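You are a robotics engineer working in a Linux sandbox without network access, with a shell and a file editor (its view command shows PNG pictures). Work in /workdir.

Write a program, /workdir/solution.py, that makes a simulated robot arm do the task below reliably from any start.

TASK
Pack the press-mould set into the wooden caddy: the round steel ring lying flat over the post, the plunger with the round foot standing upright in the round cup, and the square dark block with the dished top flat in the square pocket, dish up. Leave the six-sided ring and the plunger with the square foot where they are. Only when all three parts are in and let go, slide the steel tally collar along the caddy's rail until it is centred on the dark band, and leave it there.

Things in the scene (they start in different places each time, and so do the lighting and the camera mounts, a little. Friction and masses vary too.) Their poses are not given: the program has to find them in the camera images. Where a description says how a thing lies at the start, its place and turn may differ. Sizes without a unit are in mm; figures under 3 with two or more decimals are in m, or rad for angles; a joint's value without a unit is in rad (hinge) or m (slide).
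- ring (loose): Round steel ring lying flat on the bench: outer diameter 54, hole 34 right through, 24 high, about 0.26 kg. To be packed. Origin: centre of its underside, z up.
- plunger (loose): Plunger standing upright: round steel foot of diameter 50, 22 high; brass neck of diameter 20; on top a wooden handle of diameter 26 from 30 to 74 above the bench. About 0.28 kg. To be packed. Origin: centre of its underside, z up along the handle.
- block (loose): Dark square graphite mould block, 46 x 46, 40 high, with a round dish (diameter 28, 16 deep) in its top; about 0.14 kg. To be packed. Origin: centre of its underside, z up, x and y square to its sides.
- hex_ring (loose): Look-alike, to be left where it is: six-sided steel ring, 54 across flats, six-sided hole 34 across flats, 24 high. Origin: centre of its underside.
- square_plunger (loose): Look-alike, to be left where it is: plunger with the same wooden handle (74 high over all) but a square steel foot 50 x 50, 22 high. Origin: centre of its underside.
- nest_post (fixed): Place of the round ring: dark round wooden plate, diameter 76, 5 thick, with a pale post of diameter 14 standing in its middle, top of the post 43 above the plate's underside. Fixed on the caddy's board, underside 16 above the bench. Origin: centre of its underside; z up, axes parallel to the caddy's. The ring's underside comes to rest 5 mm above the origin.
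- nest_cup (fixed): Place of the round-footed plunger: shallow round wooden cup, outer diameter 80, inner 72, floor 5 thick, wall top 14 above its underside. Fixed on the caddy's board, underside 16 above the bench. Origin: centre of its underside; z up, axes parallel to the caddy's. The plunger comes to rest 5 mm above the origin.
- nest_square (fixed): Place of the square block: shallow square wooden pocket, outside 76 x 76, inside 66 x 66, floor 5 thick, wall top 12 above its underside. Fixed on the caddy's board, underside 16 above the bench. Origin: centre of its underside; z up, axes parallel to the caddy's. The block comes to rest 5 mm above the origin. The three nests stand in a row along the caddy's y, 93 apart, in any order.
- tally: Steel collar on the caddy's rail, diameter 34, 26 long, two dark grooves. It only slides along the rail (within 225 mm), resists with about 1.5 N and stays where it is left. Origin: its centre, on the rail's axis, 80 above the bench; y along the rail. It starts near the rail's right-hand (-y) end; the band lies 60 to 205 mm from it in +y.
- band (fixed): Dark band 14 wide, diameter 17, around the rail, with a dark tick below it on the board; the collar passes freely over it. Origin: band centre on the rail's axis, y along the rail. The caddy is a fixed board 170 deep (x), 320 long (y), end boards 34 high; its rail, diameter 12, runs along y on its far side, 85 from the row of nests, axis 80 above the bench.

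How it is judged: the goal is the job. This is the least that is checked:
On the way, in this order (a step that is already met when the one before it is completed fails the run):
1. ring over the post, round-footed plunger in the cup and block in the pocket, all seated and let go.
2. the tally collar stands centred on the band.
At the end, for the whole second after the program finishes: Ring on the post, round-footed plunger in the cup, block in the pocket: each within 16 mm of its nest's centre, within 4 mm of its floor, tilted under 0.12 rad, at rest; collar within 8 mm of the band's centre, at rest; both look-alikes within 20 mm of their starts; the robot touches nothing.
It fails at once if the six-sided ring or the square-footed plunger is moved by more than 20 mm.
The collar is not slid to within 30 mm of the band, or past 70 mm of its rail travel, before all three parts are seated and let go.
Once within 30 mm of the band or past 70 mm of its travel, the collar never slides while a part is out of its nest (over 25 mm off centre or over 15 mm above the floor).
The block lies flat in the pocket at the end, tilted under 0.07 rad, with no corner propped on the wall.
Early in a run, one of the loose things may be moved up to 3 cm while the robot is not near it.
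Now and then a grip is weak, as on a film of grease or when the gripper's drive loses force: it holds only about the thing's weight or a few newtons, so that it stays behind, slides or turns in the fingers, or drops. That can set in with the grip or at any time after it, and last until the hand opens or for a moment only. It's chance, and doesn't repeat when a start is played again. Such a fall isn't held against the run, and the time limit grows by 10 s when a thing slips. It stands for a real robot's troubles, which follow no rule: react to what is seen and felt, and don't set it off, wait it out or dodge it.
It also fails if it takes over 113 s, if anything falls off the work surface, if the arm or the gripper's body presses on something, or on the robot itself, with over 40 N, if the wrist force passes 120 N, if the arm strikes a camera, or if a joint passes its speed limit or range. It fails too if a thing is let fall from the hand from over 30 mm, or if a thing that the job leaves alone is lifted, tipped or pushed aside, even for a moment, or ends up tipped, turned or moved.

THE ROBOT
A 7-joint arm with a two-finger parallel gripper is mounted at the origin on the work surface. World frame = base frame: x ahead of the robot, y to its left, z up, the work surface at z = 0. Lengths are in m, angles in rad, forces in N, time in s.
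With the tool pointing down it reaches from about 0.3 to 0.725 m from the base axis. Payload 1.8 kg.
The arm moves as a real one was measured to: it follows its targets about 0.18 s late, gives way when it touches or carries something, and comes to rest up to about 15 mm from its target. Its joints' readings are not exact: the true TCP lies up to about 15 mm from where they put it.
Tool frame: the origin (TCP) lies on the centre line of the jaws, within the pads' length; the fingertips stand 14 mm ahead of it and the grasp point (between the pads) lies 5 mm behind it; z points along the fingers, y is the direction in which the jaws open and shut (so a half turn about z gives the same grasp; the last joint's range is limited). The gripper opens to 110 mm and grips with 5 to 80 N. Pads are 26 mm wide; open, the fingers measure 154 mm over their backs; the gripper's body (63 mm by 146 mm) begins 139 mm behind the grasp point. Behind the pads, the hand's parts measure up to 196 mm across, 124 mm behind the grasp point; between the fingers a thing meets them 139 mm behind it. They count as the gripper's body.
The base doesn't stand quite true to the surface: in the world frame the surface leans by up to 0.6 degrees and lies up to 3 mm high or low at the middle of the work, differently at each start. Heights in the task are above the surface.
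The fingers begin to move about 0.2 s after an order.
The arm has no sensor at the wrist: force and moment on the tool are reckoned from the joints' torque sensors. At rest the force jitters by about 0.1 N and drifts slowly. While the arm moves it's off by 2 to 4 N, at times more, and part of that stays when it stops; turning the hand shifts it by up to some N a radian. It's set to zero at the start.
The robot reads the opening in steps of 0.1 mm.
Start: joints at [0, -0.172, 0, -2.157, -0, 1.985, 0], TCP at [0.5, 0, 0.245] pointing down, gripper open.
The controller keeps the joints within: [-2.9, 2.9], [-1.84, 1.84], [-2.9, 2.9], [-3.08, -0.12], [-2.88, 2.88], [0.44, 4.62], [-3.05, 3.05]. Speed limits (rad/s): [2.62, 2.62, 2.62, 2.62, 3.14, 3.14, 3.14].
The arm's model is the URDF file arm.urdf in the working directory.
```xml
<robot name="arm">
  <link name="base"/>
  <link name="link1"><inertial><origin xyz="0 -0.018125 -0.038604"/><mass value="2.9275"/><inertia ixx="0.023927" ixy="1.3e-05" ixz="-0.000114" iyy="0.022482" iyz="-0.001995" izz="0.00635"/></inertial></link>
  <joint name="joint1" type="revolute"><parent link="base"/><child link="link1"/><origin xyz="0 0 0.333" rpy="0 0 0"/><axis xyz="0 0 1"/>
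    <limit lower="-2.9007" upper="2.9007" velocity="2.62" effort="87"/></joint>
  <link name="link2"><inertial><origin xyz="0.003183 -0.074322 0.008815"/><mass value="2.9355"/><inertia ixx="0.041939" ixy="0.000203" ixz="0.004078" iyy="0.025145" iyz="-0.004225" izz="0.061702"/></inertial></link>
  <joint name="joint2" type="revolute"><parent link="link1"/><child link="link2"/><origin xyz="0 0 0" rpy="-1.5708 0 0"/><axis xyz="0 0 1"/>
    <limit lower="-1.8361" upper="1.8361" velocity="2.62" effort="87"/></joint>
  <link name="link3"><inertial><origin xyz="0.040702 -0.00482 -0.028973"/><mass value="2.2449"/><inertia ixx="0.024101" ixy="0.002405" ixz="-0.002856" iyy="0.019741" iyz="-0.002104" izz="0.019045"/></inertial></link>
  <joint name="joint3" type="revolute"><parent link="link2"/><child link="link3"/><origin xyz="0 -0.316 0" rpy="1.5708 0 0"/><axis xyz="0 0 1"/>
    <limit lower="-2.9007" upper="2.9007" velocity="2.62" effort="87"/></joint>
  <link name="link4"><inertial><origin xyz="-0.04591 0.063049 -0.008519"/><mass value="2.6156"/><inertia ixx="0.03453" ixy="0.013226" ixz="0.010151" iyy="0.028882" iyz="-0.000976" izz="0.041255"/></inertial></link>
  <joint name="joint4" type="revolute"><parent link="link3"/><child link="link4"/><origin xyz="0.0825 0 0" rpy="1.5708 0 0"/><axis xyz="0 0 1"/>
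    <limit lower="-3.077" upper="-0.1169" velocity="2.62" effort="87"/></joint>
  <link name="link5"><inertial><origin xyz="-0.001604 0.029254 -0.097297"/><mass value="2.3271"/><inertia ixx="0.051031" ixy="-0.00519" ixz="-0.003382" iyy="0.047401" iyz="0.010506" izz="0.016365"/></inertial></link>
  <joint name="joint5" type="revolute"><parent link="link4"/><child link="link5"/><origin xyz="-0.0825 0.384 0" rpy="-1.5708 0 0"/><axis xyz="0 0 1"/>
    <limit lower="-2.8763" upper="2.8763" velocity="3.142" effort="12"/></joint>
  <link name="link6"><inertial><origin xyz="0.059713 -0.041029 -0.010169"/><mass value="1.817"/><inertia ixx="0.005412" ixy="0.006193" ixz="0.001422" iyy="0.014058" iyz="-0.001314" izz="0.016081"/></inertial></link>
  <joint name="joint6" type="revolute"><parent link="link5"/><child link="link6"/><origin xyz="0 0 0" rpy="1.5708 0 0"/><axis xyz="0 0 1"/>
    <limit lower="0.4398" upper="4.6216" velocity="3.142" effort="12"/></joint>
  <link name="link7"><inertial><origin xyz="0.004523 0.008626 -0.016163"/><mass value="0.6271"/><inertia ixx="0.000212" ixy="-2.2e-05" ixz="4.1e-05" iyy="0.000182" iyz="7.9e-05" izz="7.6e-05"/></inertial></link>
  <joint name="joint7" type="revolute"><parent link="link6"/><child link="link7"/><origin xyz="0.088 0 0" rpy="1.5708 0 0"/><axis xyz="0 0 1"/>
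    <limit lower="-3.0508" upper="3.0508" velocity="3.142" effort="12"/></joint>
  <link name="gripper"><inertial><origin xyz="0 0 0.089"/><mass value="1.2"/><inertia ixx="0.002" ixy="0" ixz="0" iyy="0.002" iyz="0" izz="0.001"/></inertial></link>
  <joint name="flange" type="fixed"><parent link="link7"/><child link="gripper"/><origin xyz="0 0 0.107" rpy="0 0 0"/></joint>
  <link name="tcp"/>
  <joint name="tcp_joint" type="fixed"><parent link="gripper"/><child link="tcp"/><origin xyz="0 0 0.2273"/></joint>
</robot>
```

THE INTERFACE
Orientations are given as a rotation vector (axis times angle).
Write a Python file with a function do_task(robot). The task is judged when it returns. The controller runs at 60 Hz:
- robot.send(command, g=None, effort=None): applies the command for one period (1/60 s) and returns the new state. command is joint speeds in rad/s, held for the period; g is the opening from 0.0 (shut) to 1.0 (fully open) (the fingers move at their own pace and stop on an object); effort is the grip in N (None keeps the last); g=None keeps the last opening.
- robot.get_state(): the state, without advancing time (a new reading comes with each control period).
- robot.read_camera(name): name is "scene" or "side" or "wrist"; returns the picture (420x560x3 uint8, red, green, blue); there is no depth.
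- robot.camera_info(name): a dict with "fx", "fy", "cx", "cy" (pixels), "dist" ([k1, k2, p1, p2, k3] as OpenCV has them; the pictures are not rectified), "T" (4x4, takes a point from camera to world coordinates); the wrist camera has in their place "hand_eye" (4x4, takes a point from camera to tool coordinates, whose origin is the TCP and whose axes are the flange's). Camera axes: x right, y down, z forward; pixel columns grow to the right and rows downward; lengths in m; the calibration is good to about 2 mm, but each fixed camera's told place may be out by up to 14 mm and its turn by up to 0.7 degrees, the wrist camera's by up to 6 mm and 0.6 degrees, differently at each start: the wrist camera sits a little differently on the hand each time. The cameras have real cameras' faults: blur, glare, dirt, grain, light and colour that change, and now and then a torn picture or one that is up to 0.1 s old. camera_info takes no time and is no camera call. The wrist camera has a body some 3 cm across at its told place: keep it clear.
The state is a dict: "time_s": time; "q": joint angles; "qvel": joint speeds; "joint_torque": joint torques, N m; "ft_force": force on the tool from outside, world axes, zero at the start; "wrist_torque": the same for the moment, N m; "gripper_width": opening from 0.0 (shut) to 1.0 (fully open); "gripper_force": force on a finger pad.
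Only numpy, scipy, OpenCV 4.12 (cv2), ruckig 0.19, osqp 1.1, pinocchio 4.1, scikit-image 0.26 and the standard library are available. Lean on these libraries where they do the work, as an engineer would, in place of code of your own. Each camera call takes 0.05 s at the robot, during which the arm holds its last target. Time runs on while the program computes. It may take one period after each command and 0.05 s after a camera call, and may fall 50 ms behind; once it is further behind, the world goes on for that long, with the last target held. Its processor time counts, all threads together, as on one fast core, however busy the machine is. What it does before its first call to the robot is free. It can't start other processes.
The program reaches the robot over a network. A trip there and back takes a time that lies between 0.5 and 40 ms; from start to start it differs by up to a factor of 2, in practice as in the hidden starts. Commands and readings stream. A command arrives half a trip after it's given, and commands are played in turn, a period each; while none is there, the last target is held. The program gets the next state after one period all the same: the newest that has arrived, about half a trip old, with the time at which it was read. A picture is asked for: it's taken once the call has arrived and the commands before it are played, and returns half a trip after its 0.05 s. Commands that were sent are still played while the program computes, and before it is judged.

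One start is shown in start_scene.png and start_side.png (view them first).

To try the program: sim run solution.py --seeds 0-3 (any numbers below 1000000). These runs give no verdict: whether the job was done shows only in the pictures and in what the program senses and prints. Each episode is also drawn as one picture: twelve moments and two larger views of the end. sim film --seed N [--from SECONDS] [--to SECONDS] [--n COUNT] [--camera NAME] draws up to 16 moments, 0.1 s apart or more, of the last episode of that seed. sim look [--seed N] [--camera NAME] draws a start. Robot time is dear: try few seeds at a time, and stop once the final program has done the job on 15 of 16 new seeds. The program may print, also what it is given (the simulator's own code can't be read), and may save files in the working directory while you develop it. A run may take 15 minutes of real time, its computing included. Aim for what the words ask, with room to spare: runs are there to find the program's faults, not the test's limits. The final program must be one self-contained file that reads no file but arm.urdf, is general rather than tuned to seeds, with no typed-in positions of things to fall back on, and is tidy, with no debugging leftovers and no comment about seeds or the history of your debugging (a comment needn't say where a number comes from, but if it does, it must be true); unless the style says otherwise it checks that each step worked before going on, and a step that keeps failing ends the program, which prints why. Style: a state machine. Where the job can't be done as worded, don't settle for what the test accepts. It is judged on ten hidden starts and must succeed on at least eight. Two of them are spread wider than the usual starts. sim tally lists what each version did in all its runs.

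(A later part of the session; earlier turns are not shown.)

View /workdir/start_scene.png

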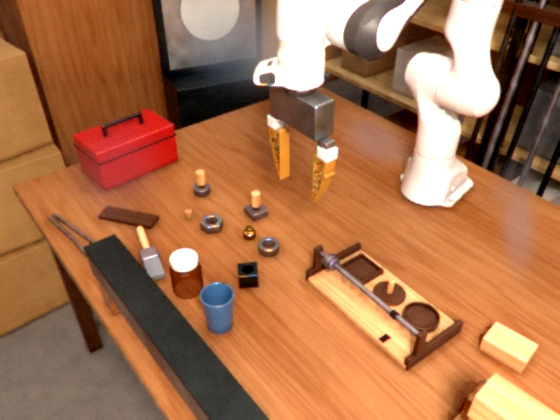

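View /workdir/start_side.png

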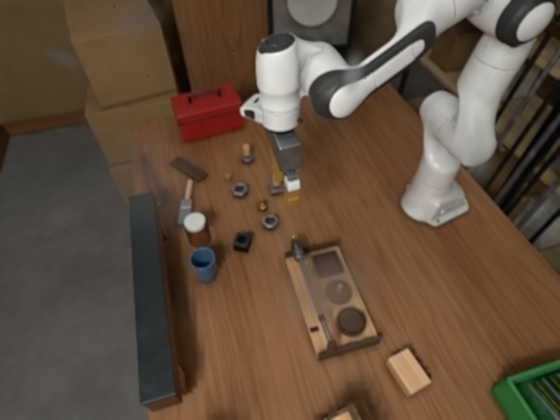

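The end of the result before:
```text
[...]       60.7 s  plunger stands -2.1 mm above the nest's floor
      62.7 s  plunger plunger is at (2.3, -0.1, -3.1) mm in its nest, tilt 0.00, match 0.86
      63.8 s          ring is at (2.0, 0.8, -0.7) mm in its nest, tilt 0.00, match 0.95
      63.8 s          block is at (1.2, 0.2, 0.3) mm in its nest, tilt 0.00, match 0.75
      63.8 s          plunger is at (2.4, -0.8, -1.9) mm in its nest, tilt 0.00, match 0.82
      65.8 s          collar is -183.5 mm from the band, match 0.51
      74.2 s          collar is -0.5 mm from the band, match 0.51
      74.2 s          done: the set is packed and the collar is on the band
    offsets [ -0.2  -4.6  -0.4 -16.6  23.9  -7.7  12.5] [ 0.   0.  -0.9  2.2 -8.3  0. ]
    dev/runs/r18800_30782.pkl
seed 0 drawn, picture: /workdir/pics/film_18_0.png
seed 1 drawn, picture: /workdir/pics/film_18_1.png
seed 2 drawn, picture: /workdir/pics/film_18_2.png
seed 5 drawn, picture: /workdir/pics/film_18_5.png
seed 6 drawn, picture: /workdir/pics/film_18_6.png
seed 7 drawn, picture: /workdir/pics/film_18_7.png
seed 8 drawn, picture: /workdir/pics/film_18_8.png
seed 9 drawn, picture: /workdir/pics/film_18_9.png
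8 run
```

```bash
cd /workdir; python3 dev/show.py dev/runs/r18728_16551.pkl 48 62; cp dev/m0.png dev/a.png; cp dev/p.png dev/pa.png; python3 dev/show.py dev/runs/r18720_16548.pkl 27 31; cp dev/p.png dev/pb.png; python3 dev/show.py dev/runs/r18804_28542.pkl 28 48; python3 -c "
import cv2,numpy as np
r=cv2.imread
cv2.imwrite('dev/m1.png',np.vstack([r('dev/a.png'),r('dev/m0.png')]))
cv2.imwrite('dev/p.png',np.vstack([r('dev/pa.png')[570:],r('dev/pb.png')[190:760],r('dev/p.png')[190:]]))"
```

View /workdir/dev/m1.png

View /workdir/dev/p.png

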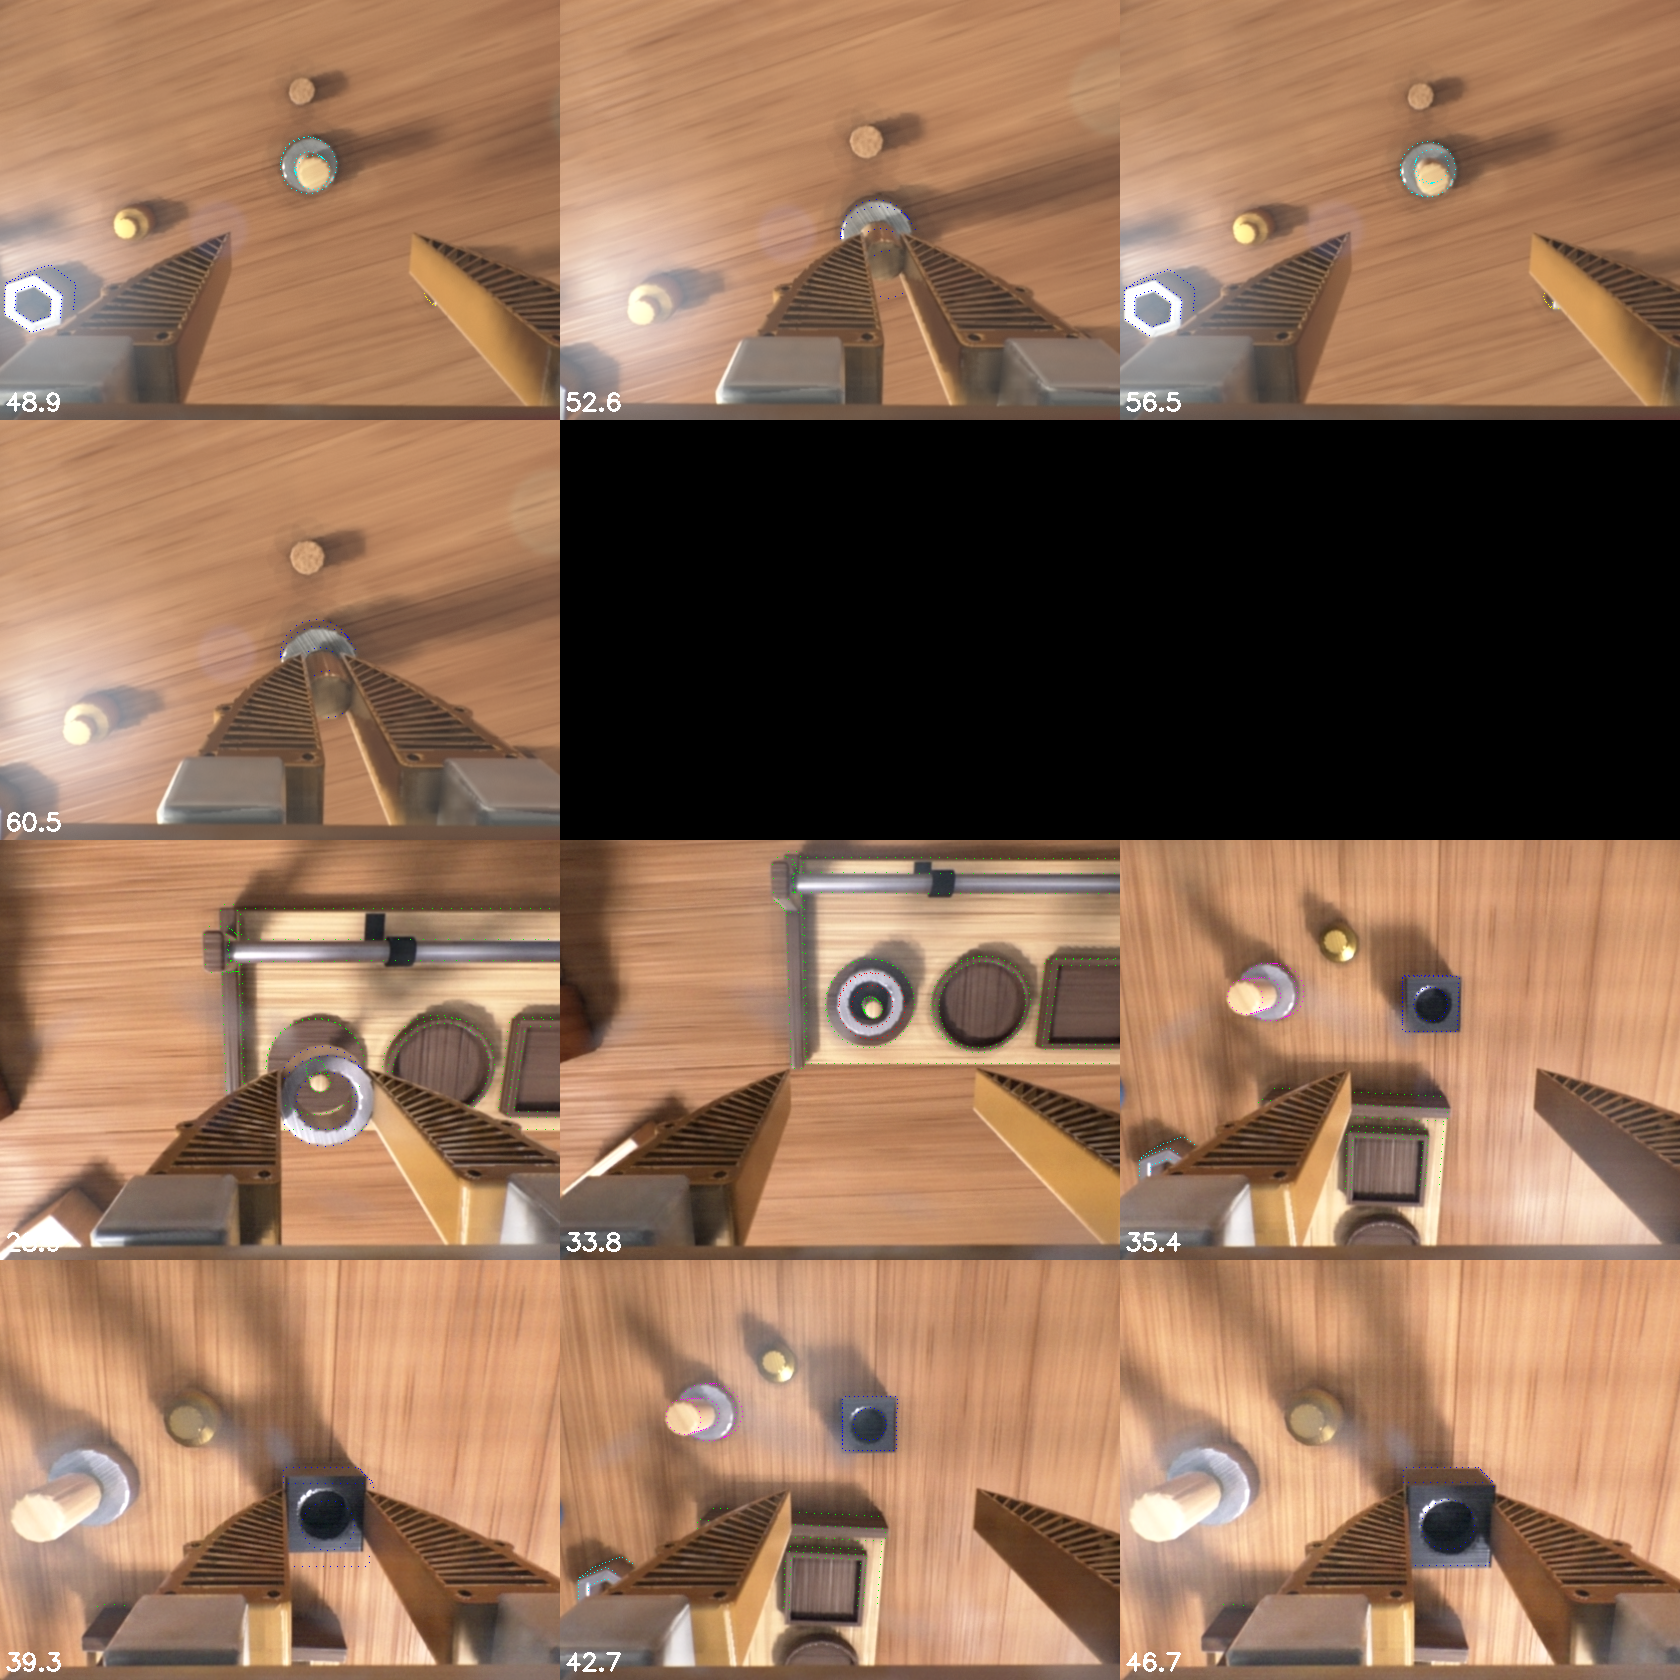

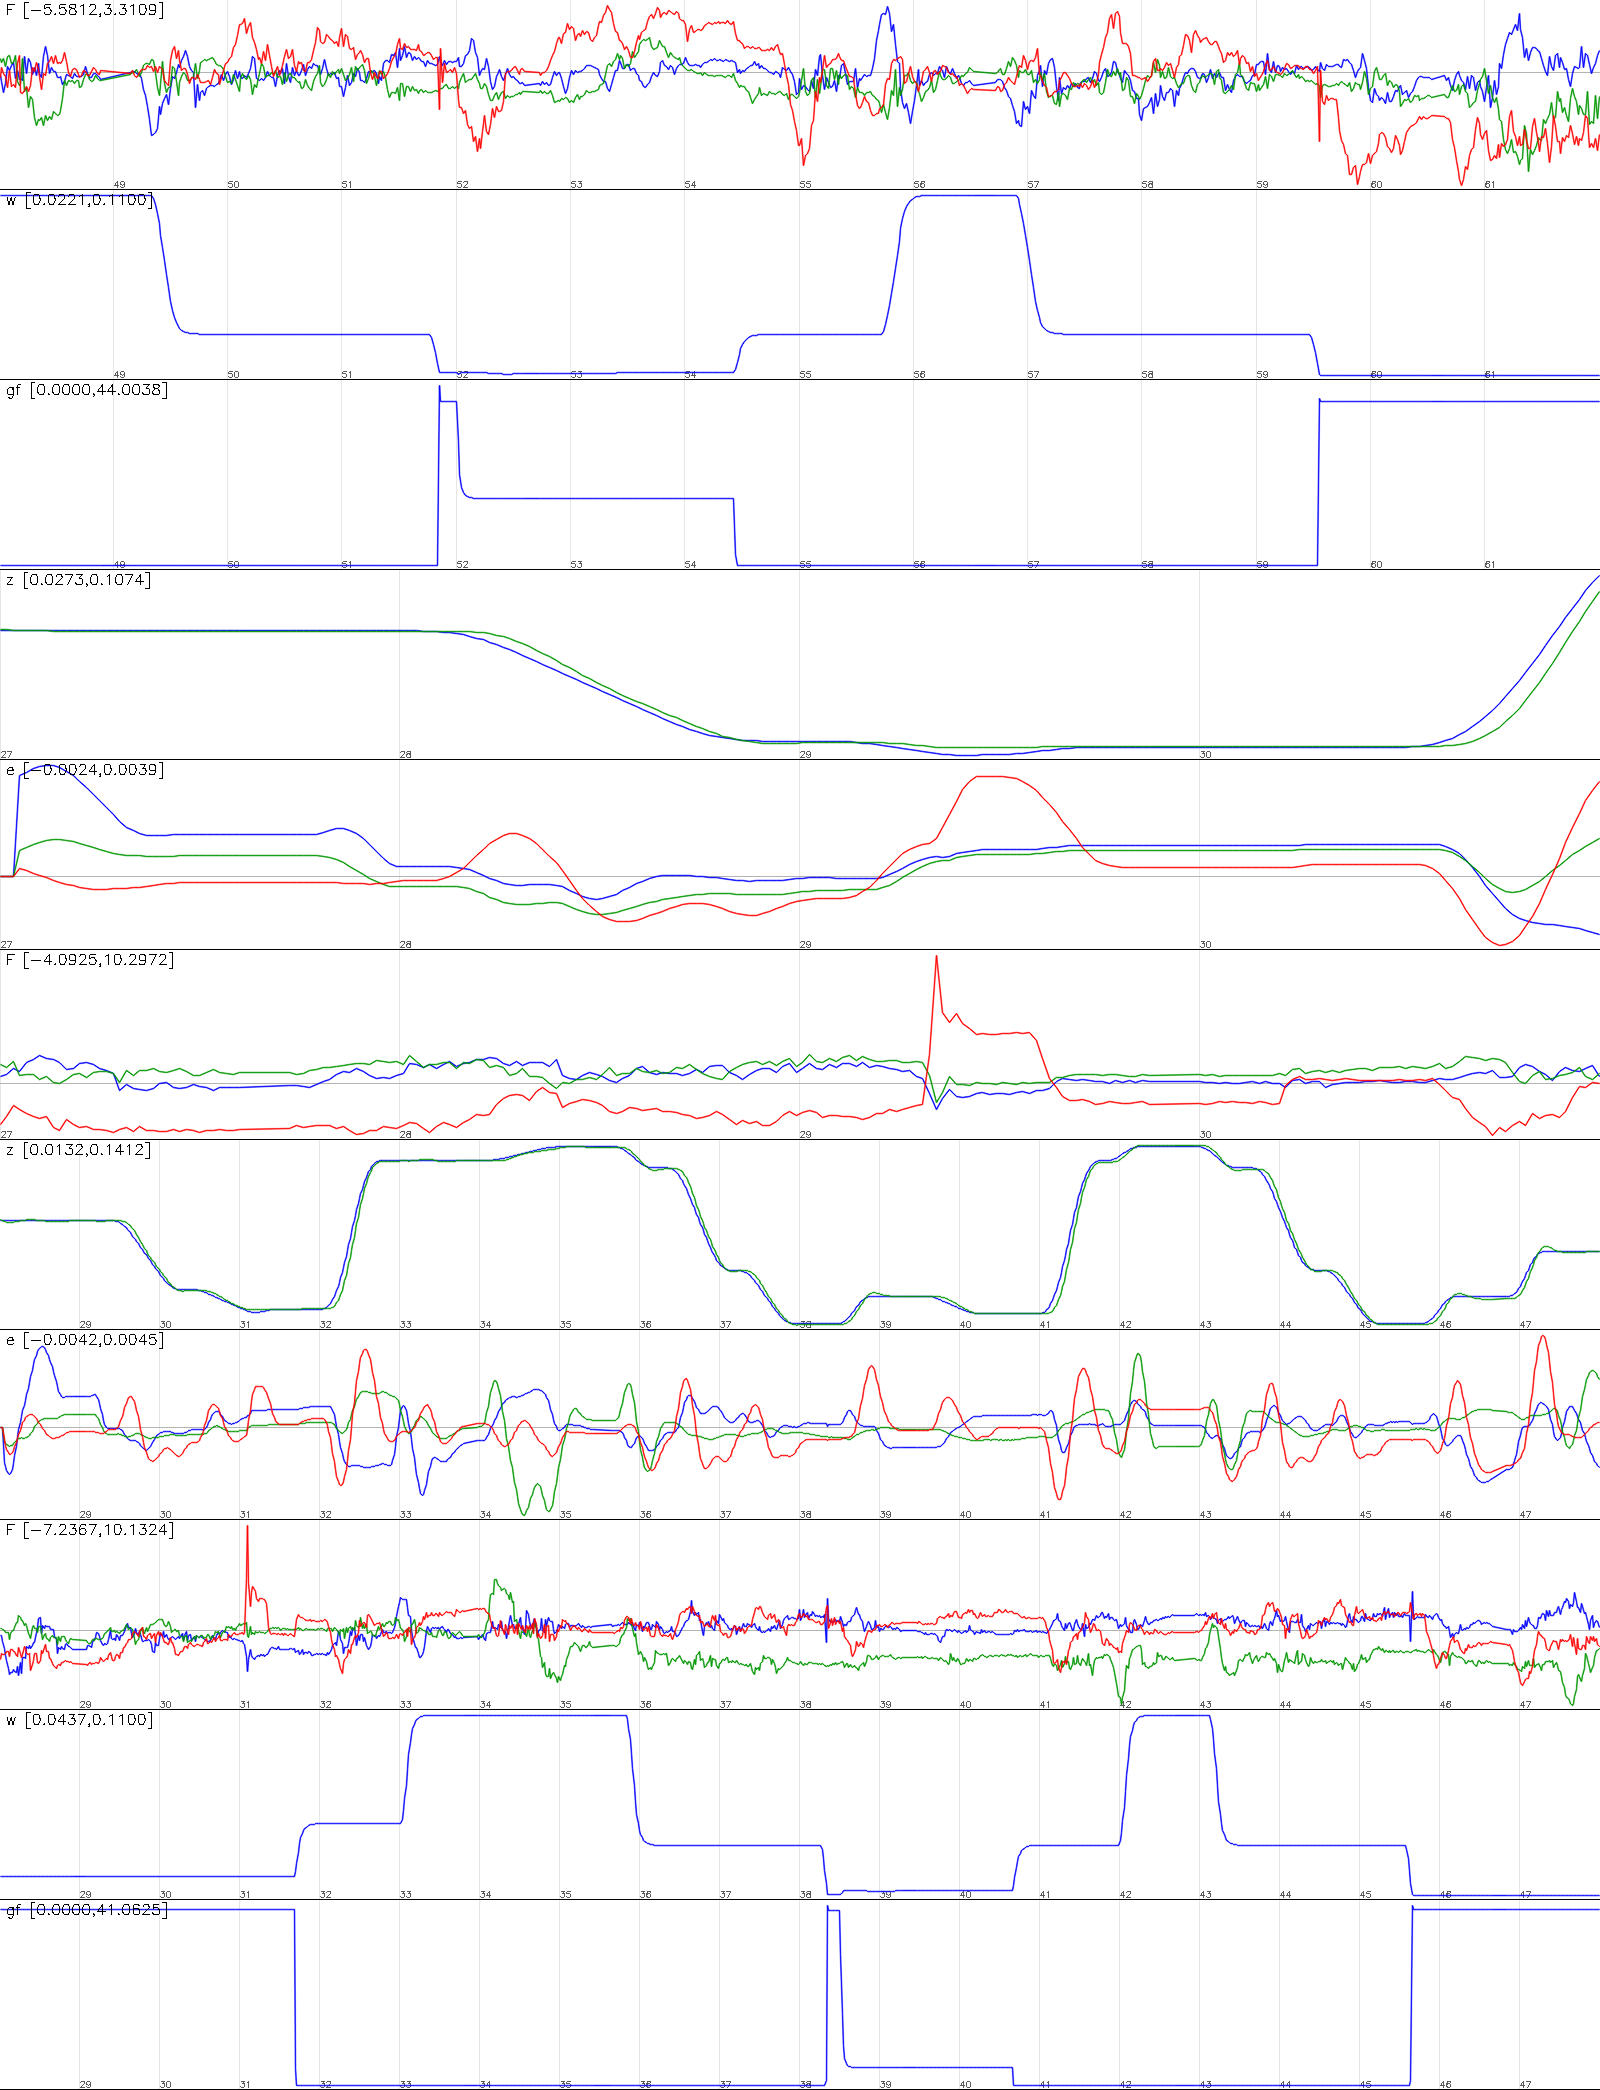

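```bash
cd /workdir; cat > dev/t7.py <<'EOF'
exec(open('dev/lib.py').read())
from multiprocessing import Pool
def corr(v,sh,p):
    pts,px,n,_=v.outline(sh,p); st=np.arange(-1.5,1.6,.25); al,tot=v.profiles(px,n,st); i=al.argmax(1); ok=np.flatnonzero((i>0)&(i<len(st)-1)&(al.max(1)>.04**2))[::2]
    return pts[ok],(px+n*st[i][:,None])[ok],n[ok]
def one(f):
    R=pickle.load(open(f,'rb')); cam=Camera(R['info']); cam.hand_eye=R['he']; k=Kinematics(); k.offsets,k.base=R['off'],R['base']; w=World(); w.__dict__.update(R['world'])
    T=np.array([l[2]['time_s'] for l in R['log']]); Q=np.array([l[2]['q'] for l in R['log']])
    play=np.zeros_like(Q); 
    for i in range(1,len(Q)): play[i]=np.clip(play[i-1]+(Q[i]-Q[i-1])/.002,-1,1)
    init=R['shots'][9]['things']; names=['caddy']+list(init); P0=[w.caddy]+[init[n] for n in init]; obs=[];qs=[];pl=[];gone=set()
    for i,s in enumerate(R['shots']):
        v=View(cam,s['pic'],s['q'],k.tool(s['q']),s['w']); qs.append(s['q']); pl.append(play[max(0,np.searchsorted(T,s['t'])-1)])
        if s['held'] is not None: gone.add(s['name'])
        vv=v.without([(SHAPES[n],p) for n,p in s['things'].items()]+([(SHAPES[s['name']],v.tool@s['held'])] if s['held'] is not None else []))
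        if vv.match(w.caddy_shape,w.caddy)[1]>.35:
            p=fit(w.caddy_shape,w.caddy,[vv],np.array(CADDY_SIGMA)/2,10)
            if vv.match(w.caddy_shape,p)[0]>.6: obs.append((0,i,*corr(vv,w.caddy_shape,p)))
        for j,n in enumerate(init):
            if n in gone or v.match(SHAPES[n],init[n])[1]<.8: continue
            p=fit(SHAPES[n],init[n],[v],(.003,.003,.003,0,0,.02),8)
            if v.match(SHAPES[n],p)[0]>.72 and apart(p,init[n])<.007: obs.append((j+1,i,*corr(v,SHAPES[n],p)))
    # touches: (q at grip, q at release, part)
    GF=np.array([l[2]['gripper_force'] for l in R['log']])>1; on=np.flatnonzero(GF[1:]&~GF[:-1]); off=np.flatnonzero(~GF[1:]&GF[:-1]); tt=[(a,b) for a,b in zip(on,off) if T[b]-T[a]>6]
    kk=Kinematics(); out=[f]
    G=lambda q:pin.computeGeneralizedGravity(kk.model,kk.data,q).copy()
    for nm,sg,sb,sh,sk,n in [('j',0,0,0,0,9),('j+grav',1,0,0,0,9),('j+he',0,0,1,0,9),('j+foc',0,0,0,1,9),('j',0,0,0,0,99),('j+grav',1,0,0,0,99),('j+back',0,1,0,0,99),('j+he',0,0,1,0,99),('j+foc',0,0,0,1,99),('all',1,1,1,1,99)]:
        def tool(x,q,p):
            kk.set_errors(x[:10]*np.r_[.002,[.012]*3,[.02]*3,.003,.006,.006]); return kk.tool(q+sg*G(q)*x[10:17]*5e-4+sb*p*x[17:24]*.002)
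        def res(x):
            h=cam.hand_eye@twist(x[24:30]*np.r_[[.002]*3,[.005]*3]*sh); K=cam.matrix.copy(); K[:2,:2]*=1+x[30]*.01*sk; K[:2,2]+=x[31:33]*3*sk
            C=[K@np.linalg.inv(tool(x,q,p)@h)[:3] for q,p in zip(qs[:n],pl)]; P=[frame([*(p[:2,3]+m[:2]*.03),0],yaw_of(p)+m[2]*.1) for p,m in zip(P0,x[33:].reshape(-1,3))]; r=[]
            for o,v,pts,px,nn in obs:
                if v<n: c=apply(C[v]@P[o],pts); r.append(((c[:,:2]/c[:,2:]-px)*nn).sum(1))
            return np.r_[np.concatenate(r),1.5*x]
        s=least_squares(res,np.zeros(33+3*len(P0)),loss='soft_l1',max_nfev=8); x=s.x
        z=[(tool(x,Q[b],play[b])[2,3]-tool(x,Q[a],play[a])[2,3]-.021)*1e3 for a,b in tt]
        out.append(f'  {nm:7}{n:3} rms {np.sqrt(np.mean(s.fun**2)):.2f} touch {np.round(z,1)} lean {np.round(x[7:10]*[3,6,6],1)} '+(f'g {np.round(x[10:17]*.5,2)}' if sg else '')+(f'b {np.round(x[17:24]*2,1)}' if sb else '')+(f'he {np.round(x[24:30]*[2,2,2,5,5,5],1)}' if sh else '')+(f'k {np.round(x[30:33]*[1,3,3],1)}' if sk else ''))
    return '\n'.join(out)
with Pool(4) as p: print('\n'.join(p.map(one,sorted(glob.glob('dev/runs/r187*')+glob.glob('dev/runs/r188*')))))
EOF
OMP_NUM_THREADS=1 OPENBLAS_NUM_THREADS=1 python3 dev/t7.py
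```

```text
dev/runs/r18720_16548.pkl
  j        9 rms 1.30 touch [ 6.9  1.1 -0.2] lean [ 0.1 -0.1 -0.3] 
  j+grav   9 rms 0.88 touch [5.6 0.8 0.2] lean [ 0.1 -1.4 -4.5] g [ 0.   -0.11  0.   -0.28  0.01 -0.01  0.  ]
  j+he     9 rms 1.24 touch [ 6.9  1.1 -0.2] lean [ 0.1 -0.1 -0.3] he [ 0.  -0.1 -0.1  0.2 -0.3  0.9]
  j+foc    9 rms 1.25 touch [ 6.9  1.1 -0.2] lean [ 0.1 -0.1 -0.3] k [-0.1  0.1  0.2]
  j       99 rms 2.27 touch [ 6.9  1.1 -0.1] lean [ 0.1 -0.  -0.2] 
  j+grav  99 rms 2.16 touch [6.7 2.2 1.4] lean [ 0.1  0.  -0.3] g [ 0.   -0.06  0.   -0.12  0.01 -0.01  0.  ]
  j+back  99 rms 2.27 touch [ 6.9  1.1 -0.1] lean [ 0.1 -0.  -0.2] b [ 0.   0.   0.  -0.1  0.  -0.   0. ]
  j+he    99 rms 2.24 touch [ 6.9  1.1 -0.1] lean [ 0.1 -0.  -0.2] he [ 0.   0.  -0.  -0.  -0.2  0.5]
  j+foc   99 rms 2.25 touch [ 6.9  1.1 -0.1] lean [ 0.1 -0.  -0.2] k [-0.   0.1 -0. ]
  all     99 rms 2.10 touch [6.7 2.2 1.4] lean [ 0.1  0.  -0.3] g [-0.   -0.06  0.   -0.12  0.01 -0.01  0.  ]b [ 0.   0.   0.  -0.1  0.  -0.   0. ]he [ 0.1  0.  -0.1  0.  -0.1  0.5]k [-0.  0. -0.]
dev/runs/r18723_16547.pkl
  j        9 rms 1.15 touch [1.9 3.2 1.4] lean [-0.3 -0.6  0.4] 
  j+grav   9 rms 1.07 touch [3.5 4.3 1.1] lean [-0.1 -0.4  0.1] g [ 0.   -0.12  0.   -0.15  0.01 -0.01  0.  ]
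  j+he     9 rms 1.11 touch [1.9 3.2 1.4] lean [-0.3 -0.6  0.3] he [ 0.1 -0.1  0.1  0.4  0.   1.1]
  j+foc    9 rms 1.10 touch [1.9 3.2 1.4] lean [-0.3 -0.6  0.3] k [ 0.1 -0.2  0.4]
  j       99 rms 1.58 touch [1.8 3.1 1.2] lean [-0.5 -1.1  0.7] 
  j+grav  99 rms 1.25 touch [2.5 3.3 0.8] lean [-0.4 -1.6 -0.1] g [-0.   -0.09  0.   -0.19  0.01 -0.01 -0.  ]
  j+back  99 rms 1.56 touch [1.8 3.1 1.2] lean [-0.5 -1.1  0.7] b [ 0.1  0.2  0.  -0.  -0.  -0.2  0. ]
  j+he    99 rms 1.55 touch [1.8 3.  1.2] lean [-0.5 -1.1  0.6] he [ 0.2 -0.2  0.2  0.4  0.1  1. ]
  j+foc   99 rms 1.51 touch [1.7 3.  1.2] lean [-0.5 -1.1  0.6] k [ 0.1 -0.3  0.4]
  all     99 rms 1.23 touch [2.1 3.1 0.8] lean [-0.3 -1.6 -0.3] g [-0.   -0.07  0.   -0.19  0.01 -0.01 -0.  ]b [ 0.   0.2  0.   0.  -0.  -0.1 -0. ]he [ 0.1 -0.1  0.1  0.2 -0.   1.1]k [ 0.1 -0.1  0.3]
dev/runs/r18723_16553.pkl
  j        9 rms 1.06 touch [4.2 4.4 1.2] lean [ 0.1 -0.2 -0.4] 
  j+grav   9 rms 1.02 touch [4.9 5.3 1.7] lean [ 0.3 -0.2 -0.7] g [-0.   -0.05  0.   -0.12  0.01 -0.02  0.  ]
  j+he     9 rms 1.03 touch [4.2 4.4 1.2] lean [ 0.1 -0.2 -0.4] he [-0.  -0.1 -0.1  0.4 -0.3  0.8]
  j+foc    9 rms 1.03 touch [4.3 4.4 1.2] lean [ 0.1 -0.2 -0.4] k [-0.1  0.2  0.3]
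  j       99 rms 2.13 touch [4.4 4.5 1.3] lean [-0.  -0.1  0. ] 
  j+grav  99 rms 2.00 touch [5.7 6.2 2.3] lean [ 0.  -0.  -0.1] g [ 0.   -0.08  0.   -0.11  0.01 -0.01 -0.  ]
  j+back  99 rms 2.13 touch [4.4 4.5 1.3] lean [-0.  -0.1  0. ] b [-0.  0.  0.  0. -0. -0.  0.]
  j+he    99 rms 2.11 touch [4.4 4.5 1.3] lean [-0.  -0.1  0. ] he [-0.   0.1  0.  -0.1 -0.2  0.3]
  j+foc   99 rms 2.12 touch [4.4 4.5 1.3] lean [-0.  -0.1  0. ] k [ 0.   0.1 -0.1]
  all     99 rms 1.98 touch [5.7 6.2 2.3] lean [ 0.  -0.  -0.1] g [-0.   -0.08  0.   -0.11  0.01 -0.01 -0.  ]b [-0.  0.  0.  0. -0. -0.  0.]he [ 0.   0.  -0.  -0.1 -0.2  0.3]k [-0.   0.1 -0.1]
dev/runs/r18728_16551.pkl
  j        9 rms 1.05 touch [ 3.1 -0.8  1.8] lean [ 0.5 -2.8 -2.1] 
  j+grav   9 rms 1.01 touch [2.2 2.1 3.4] lean [ 0.6 -1.9 -2.4] g [-0.   -0.2  -0.   -0.17  0.01 -0.02  0.  ]
  j+he     9 rms 0.96 touch [ 3.8 -0.5  2.4] lean [ 0.3 -1.6 -1.4] he [-0.1 -0.9 -0.3  2.8 -0.5  0.5]
  j+foc    9 rms 0.97 touch [ 3.6 -0.4  2.4] lean [ 0.2 -1.8 -1.2] k [-0.3  0.3  2.1]
  j       99 rms 1.17 touch [ 3.5 -0.7  2.1] lean [ 0.6 -2.2 -2.1] 
  j+grav  99 rms 1.11 touch [2.5 1.2 2.9] lean [ 0.8 -2.2 -2.8] g [ 0.   -0.15  0.01 -0.23  0.02 -0.02 -0.  ]
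  j+back  99 rms 1.12 touch [ 3.6 -0.7  2.2] lean [ 0.4 -2.  -1.8] b [-0.6  0.2 -0.1 -0.3 -0.5 -0.1 -0.1]
  j+he    99 rms 0.97 touch [ 3.4 -0.7  2. ] lean [ 0.3 -2.5 -1.6] he [-0.1 -0.9 -0.3  2.4 -1.   0.3]
  j+foc   99 rms 0.93 touch [ 1.8 -1.4  0.3] lean [ 0.  -5.5 -2.2] k [-0.1  0.5  2.1]
  all     99 rms 0.88 touch [-0.4 -1.3 -1.1] lean [ 0.1 -8.6 -3.7] g [ 0.   -0.08  0.02 -0.21  0.01 -0.02 -0.  ]b [-0.1 -0.1  0.3  0.  -0.7  0.1  0.1]he [ 0.4 -0.4 -0.1  1.3 -1.4 -0.1]k [0.1 0.4 1. ]
dev/runs/r18791_29017.pkl
  j        9 rms 0.86 touch [-0.5 -0.2 -1.3] lean [ 0.3 -0.  -1. ] 
  j+grav   9 rms 0.87 touch [-0.4 -0.2 -1.2] lean [ 0.4  0.  -1.1] g [-0.   -0.01  0.   -0.12  0.01 -0.02  0.  ]
  j+he     9 rms 0.86 touch [-0.4 -0.2 -1.2] lean [ 0.3  0.  -0.8] he [-0.   0.1 -0.1 -0.1 -0.6  0.8]
  j+foc    9 rms 0.84 touch [-0.5 -0.2 -1.3] lean [ 0.2 -0.2 -1.1] k [-0.1  0.2  0.1]
  j       99 rms 1.03 touch [-0.9 -0.4 -1.6] lean [-0.1 -0.3 -2.5] 
  j+grav  99 rms 0.96 touch [-1.  -0.5 -1.6] lean [ 0.1 -0.3 -3. ] g [-0.    0.01  0.01 -0.22  0.01 -0.01  0.  ]
  j+back  99 rms 1.00 touch [-0.9 -0.4 -1.6] lean [-0.1 -0.3 -2.5] b [-0.2  0.1  0.2  0.1 -0.1 -0.1  0.1]
  j+he    99 rms 1.00 touch [-0.9 -0.4 -1.6] lean [-0.  -0.4 -2.4] he [-0.  -0.1 -0.   1.3 -1.   0.6]
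  j+foc   99 rms 0.98 touch [-0.9 -0.4 -1.7] lean [-0.1 -0.5 -2.4] k [-0.   0.4  0.7]
  all     99 rms 0.99 touch [-1.9 -0.9 -2.5] lean [-1.4 -1.1 -5.6] g [ 0.    0.02  0.01 -0.26  0.01 -0.02  0.  ]b [-0.1  0.2  0.6  0.2 -0.  -0.2  0.5]he [ 0.1  0.3  0.7  1.7 -1.3  0.2]k [ 0.2 -0.2  0.5]
dev/runs/r18797_29014.pkl
  j        9 rms 0.90 touch [-1.6 -1.2 -0.9] lean [ 1.7 -9.2 -8.9] 
  j+grav   9 rms 1.18 touch [5.3 2.1 2.3] lean [ 0.1 -0.2 -0.3] g [ 0.   -0.15  0.   -0.14  0.01 -0.01 -0.  ]
  j+he     9 rms 0.80 touch [-3.2 -2.8 -1.7] lean [  1.2 -11.8 -11.3] he [ 0.2  0.2 -0.6  3.4 -0.6  0.4]
  j+foc    9 rms 0.79 touch [-2.7 -2.9 -1.5] lean [ -1.  -11.3 -10.7] k [-0.9  0.   0.6]
  j       99 rms 1.37 touch [3.6 3.2 1.9] lean [-0.3 -1.3  0.4] 
  j+grav  99 rms 1.98 touch [5.7 1.5 2.4] lean [-0.  -0.2  0. ] g [-0.   -0.17  0.   -0.14  0.01 -0.01 -0.  ]
  j+back  99 rms 1.32 touch [3.6 3.2 1.9] lean [-0.3 -1.2  0.5] b [-0.2  0.2  0.  -0.3  0.   0.1 -0. ]
  j+he    99 rms 1.33 touch [3.6 3.3 1.9] lean [-0.3 -1.2  0.4] he [ 0.1 -0.3  0.1  1.2 -0.4  1.4]
  j+foc   99 rms 1.32 touch [3.6 3.3 1.9] lean [-0.3 -1.2  0.5] k [-0.   0.1  0.9]
  all     99 rms 1.93 touch [5.7 1.5 2.4] lean [-0.  -0.2  0. ] g [ 0.   -0.17  0.   -0.14  0.01 -0.01 -0.  ]b [ 0.1 -0.  -0.  -0.  -0.   0.  -0. ]he [ 0.1 -0.   0.   0.1 -0.1  0.8]k [-0.  -0.1  0.1]
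dev/runs/r18800_30782.pkl
  j        9 rms 1.25 touch [-1.3 -3.4 -1. ] lean [ 0.3  0.2 -0.8] 
  j+grav   9 rms 1.58 touch [-1.1 -3.1 -1. ] lean [ 0.7  0.5 -1.9] g [ 0.   -0.04  0.   -0.11  0.01 -0.03  0.  ]
  j+he     9 rms 1.25 touch [-1.3 -3.4 -1. ] lean [ 0.3  0.2 -0.8] he [-0.1  0.  -0.1  0.1 -0.7  0.7]
  j+foc    9 rms 1.22 touch [-1.3 -3.4 -1. ] lean [ 0.3  0.2 -0.7] k [-0.1  0.4  0. ]
  j       99 rms 1.36 touch [-1.4 -3.  -0.9] lean [-0.   0.5 -2.4] 
  j+grav  99 rms 1.72 touch [-1.  -3.6 -1.1] lean [ 0.2  0.2 -0.4] g [ 0.   -0.02  0.   -0.11  0.01 -0.02 -0.  ]
  j+back  99 rms 1.35 touch [-1.4 -3.1 -0.9] lean [ 0.   0.5 -2.1] b [-0.3  0.  -0.  -0.  -0.2  0.2  0.2]
  j+he    99 rms 1.44 touch [-1.5 -3.1 -1. ] lean [ 0.   0.4 -2.2] he [-0.1 -0.1 -0.   1.  -1.   0.6]
  j+foc   99 rms 1.30 touch [-1.5 -3.1 -1. ] lean [-0.1  0.3 -2.2] k [-0.1  0.5  0.6]
  all     99 rms 1.72 touch [-0.9 -3.6 -1.1] lean [ 0.2  0.2 -0.4] g [ 0.   -0.02  0.   -0.11  0.01 -0.02 -0.  ]b [-0.  -0.  -0.   0.  -0.  -0.1  0. ]he [ 0.1  0.  -0.1 -0.1 -0.2  0.6]k [-0.   0.1 -0.1]
dev/runs/r18804_28542.pkl
  j        9 rms 1.09 touch [0.9 0.2 0.3] lean [-0.5 -2.1 -1.8] 
  j+grav   9 rms 1.06 touch [1.8 0.  0.7] lean [-0.2 -1.9 -2.4] g [-0.   -0.07  0.01 -0.3   0.01 -0.01 -0.  ]
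  j+he     9 rms 1.06 touch [0.7 0.2 0.2] lean [-0.5 -2.2 -1.9] he [-0.   0.   0.2  1.8 -0.2  1.1]
  j+foc    9 rms 1.06 touch [0.5 0.2 0.1] lean [-0.4 -2.3 -2.1] k [0.2 0.2 0.9]
  j       99 rms 1.23 touch [-2.  -0.2 -1.4] lean [-2.8 -5.7 -6.1] 
  j+grav  99 rms 1.22 touch [-0.1 -0.  -0.4] lean [-0.9 -3.1 -3.3] g [-0.    0.02  0.01 -0.35  0.01 -0.    0.  ]
  j+back  99 rms 1.15 touch [-1.9 -0.2 -1.4] lean [-2.8 -5.8 -6. ] b [-0.4 -0.1  0.3  0.1  0.2 -0.   0.3]
  j+he    99 rms 1.05 touch [-2.1 -0.1 -1.4] lean [-2.5 -5.5 -5.6] he [-0.2  0.3  1.2  3.3 -0.2  1.2]
  j+foc   99 rms 1.01 touch [-2.5 -0.1 -1.7] lean [-2.2 -5.8 -6.8] k [0.6 0.3 1.2]
  all     99 rms 1.25 touch [-0.8  0.1 -0.7] lean [-0.7 -3.  -3. ] g [ 0.    0.05  0.   -0.3   0.01 -0.01  0.  ]b [-0.1  0.1  0.3  0.2 -0.  -0.1  0.1]he [0.1 0.4 0.4 1.2 0.2 1.1]k [0.2 0.4 0.8]
```

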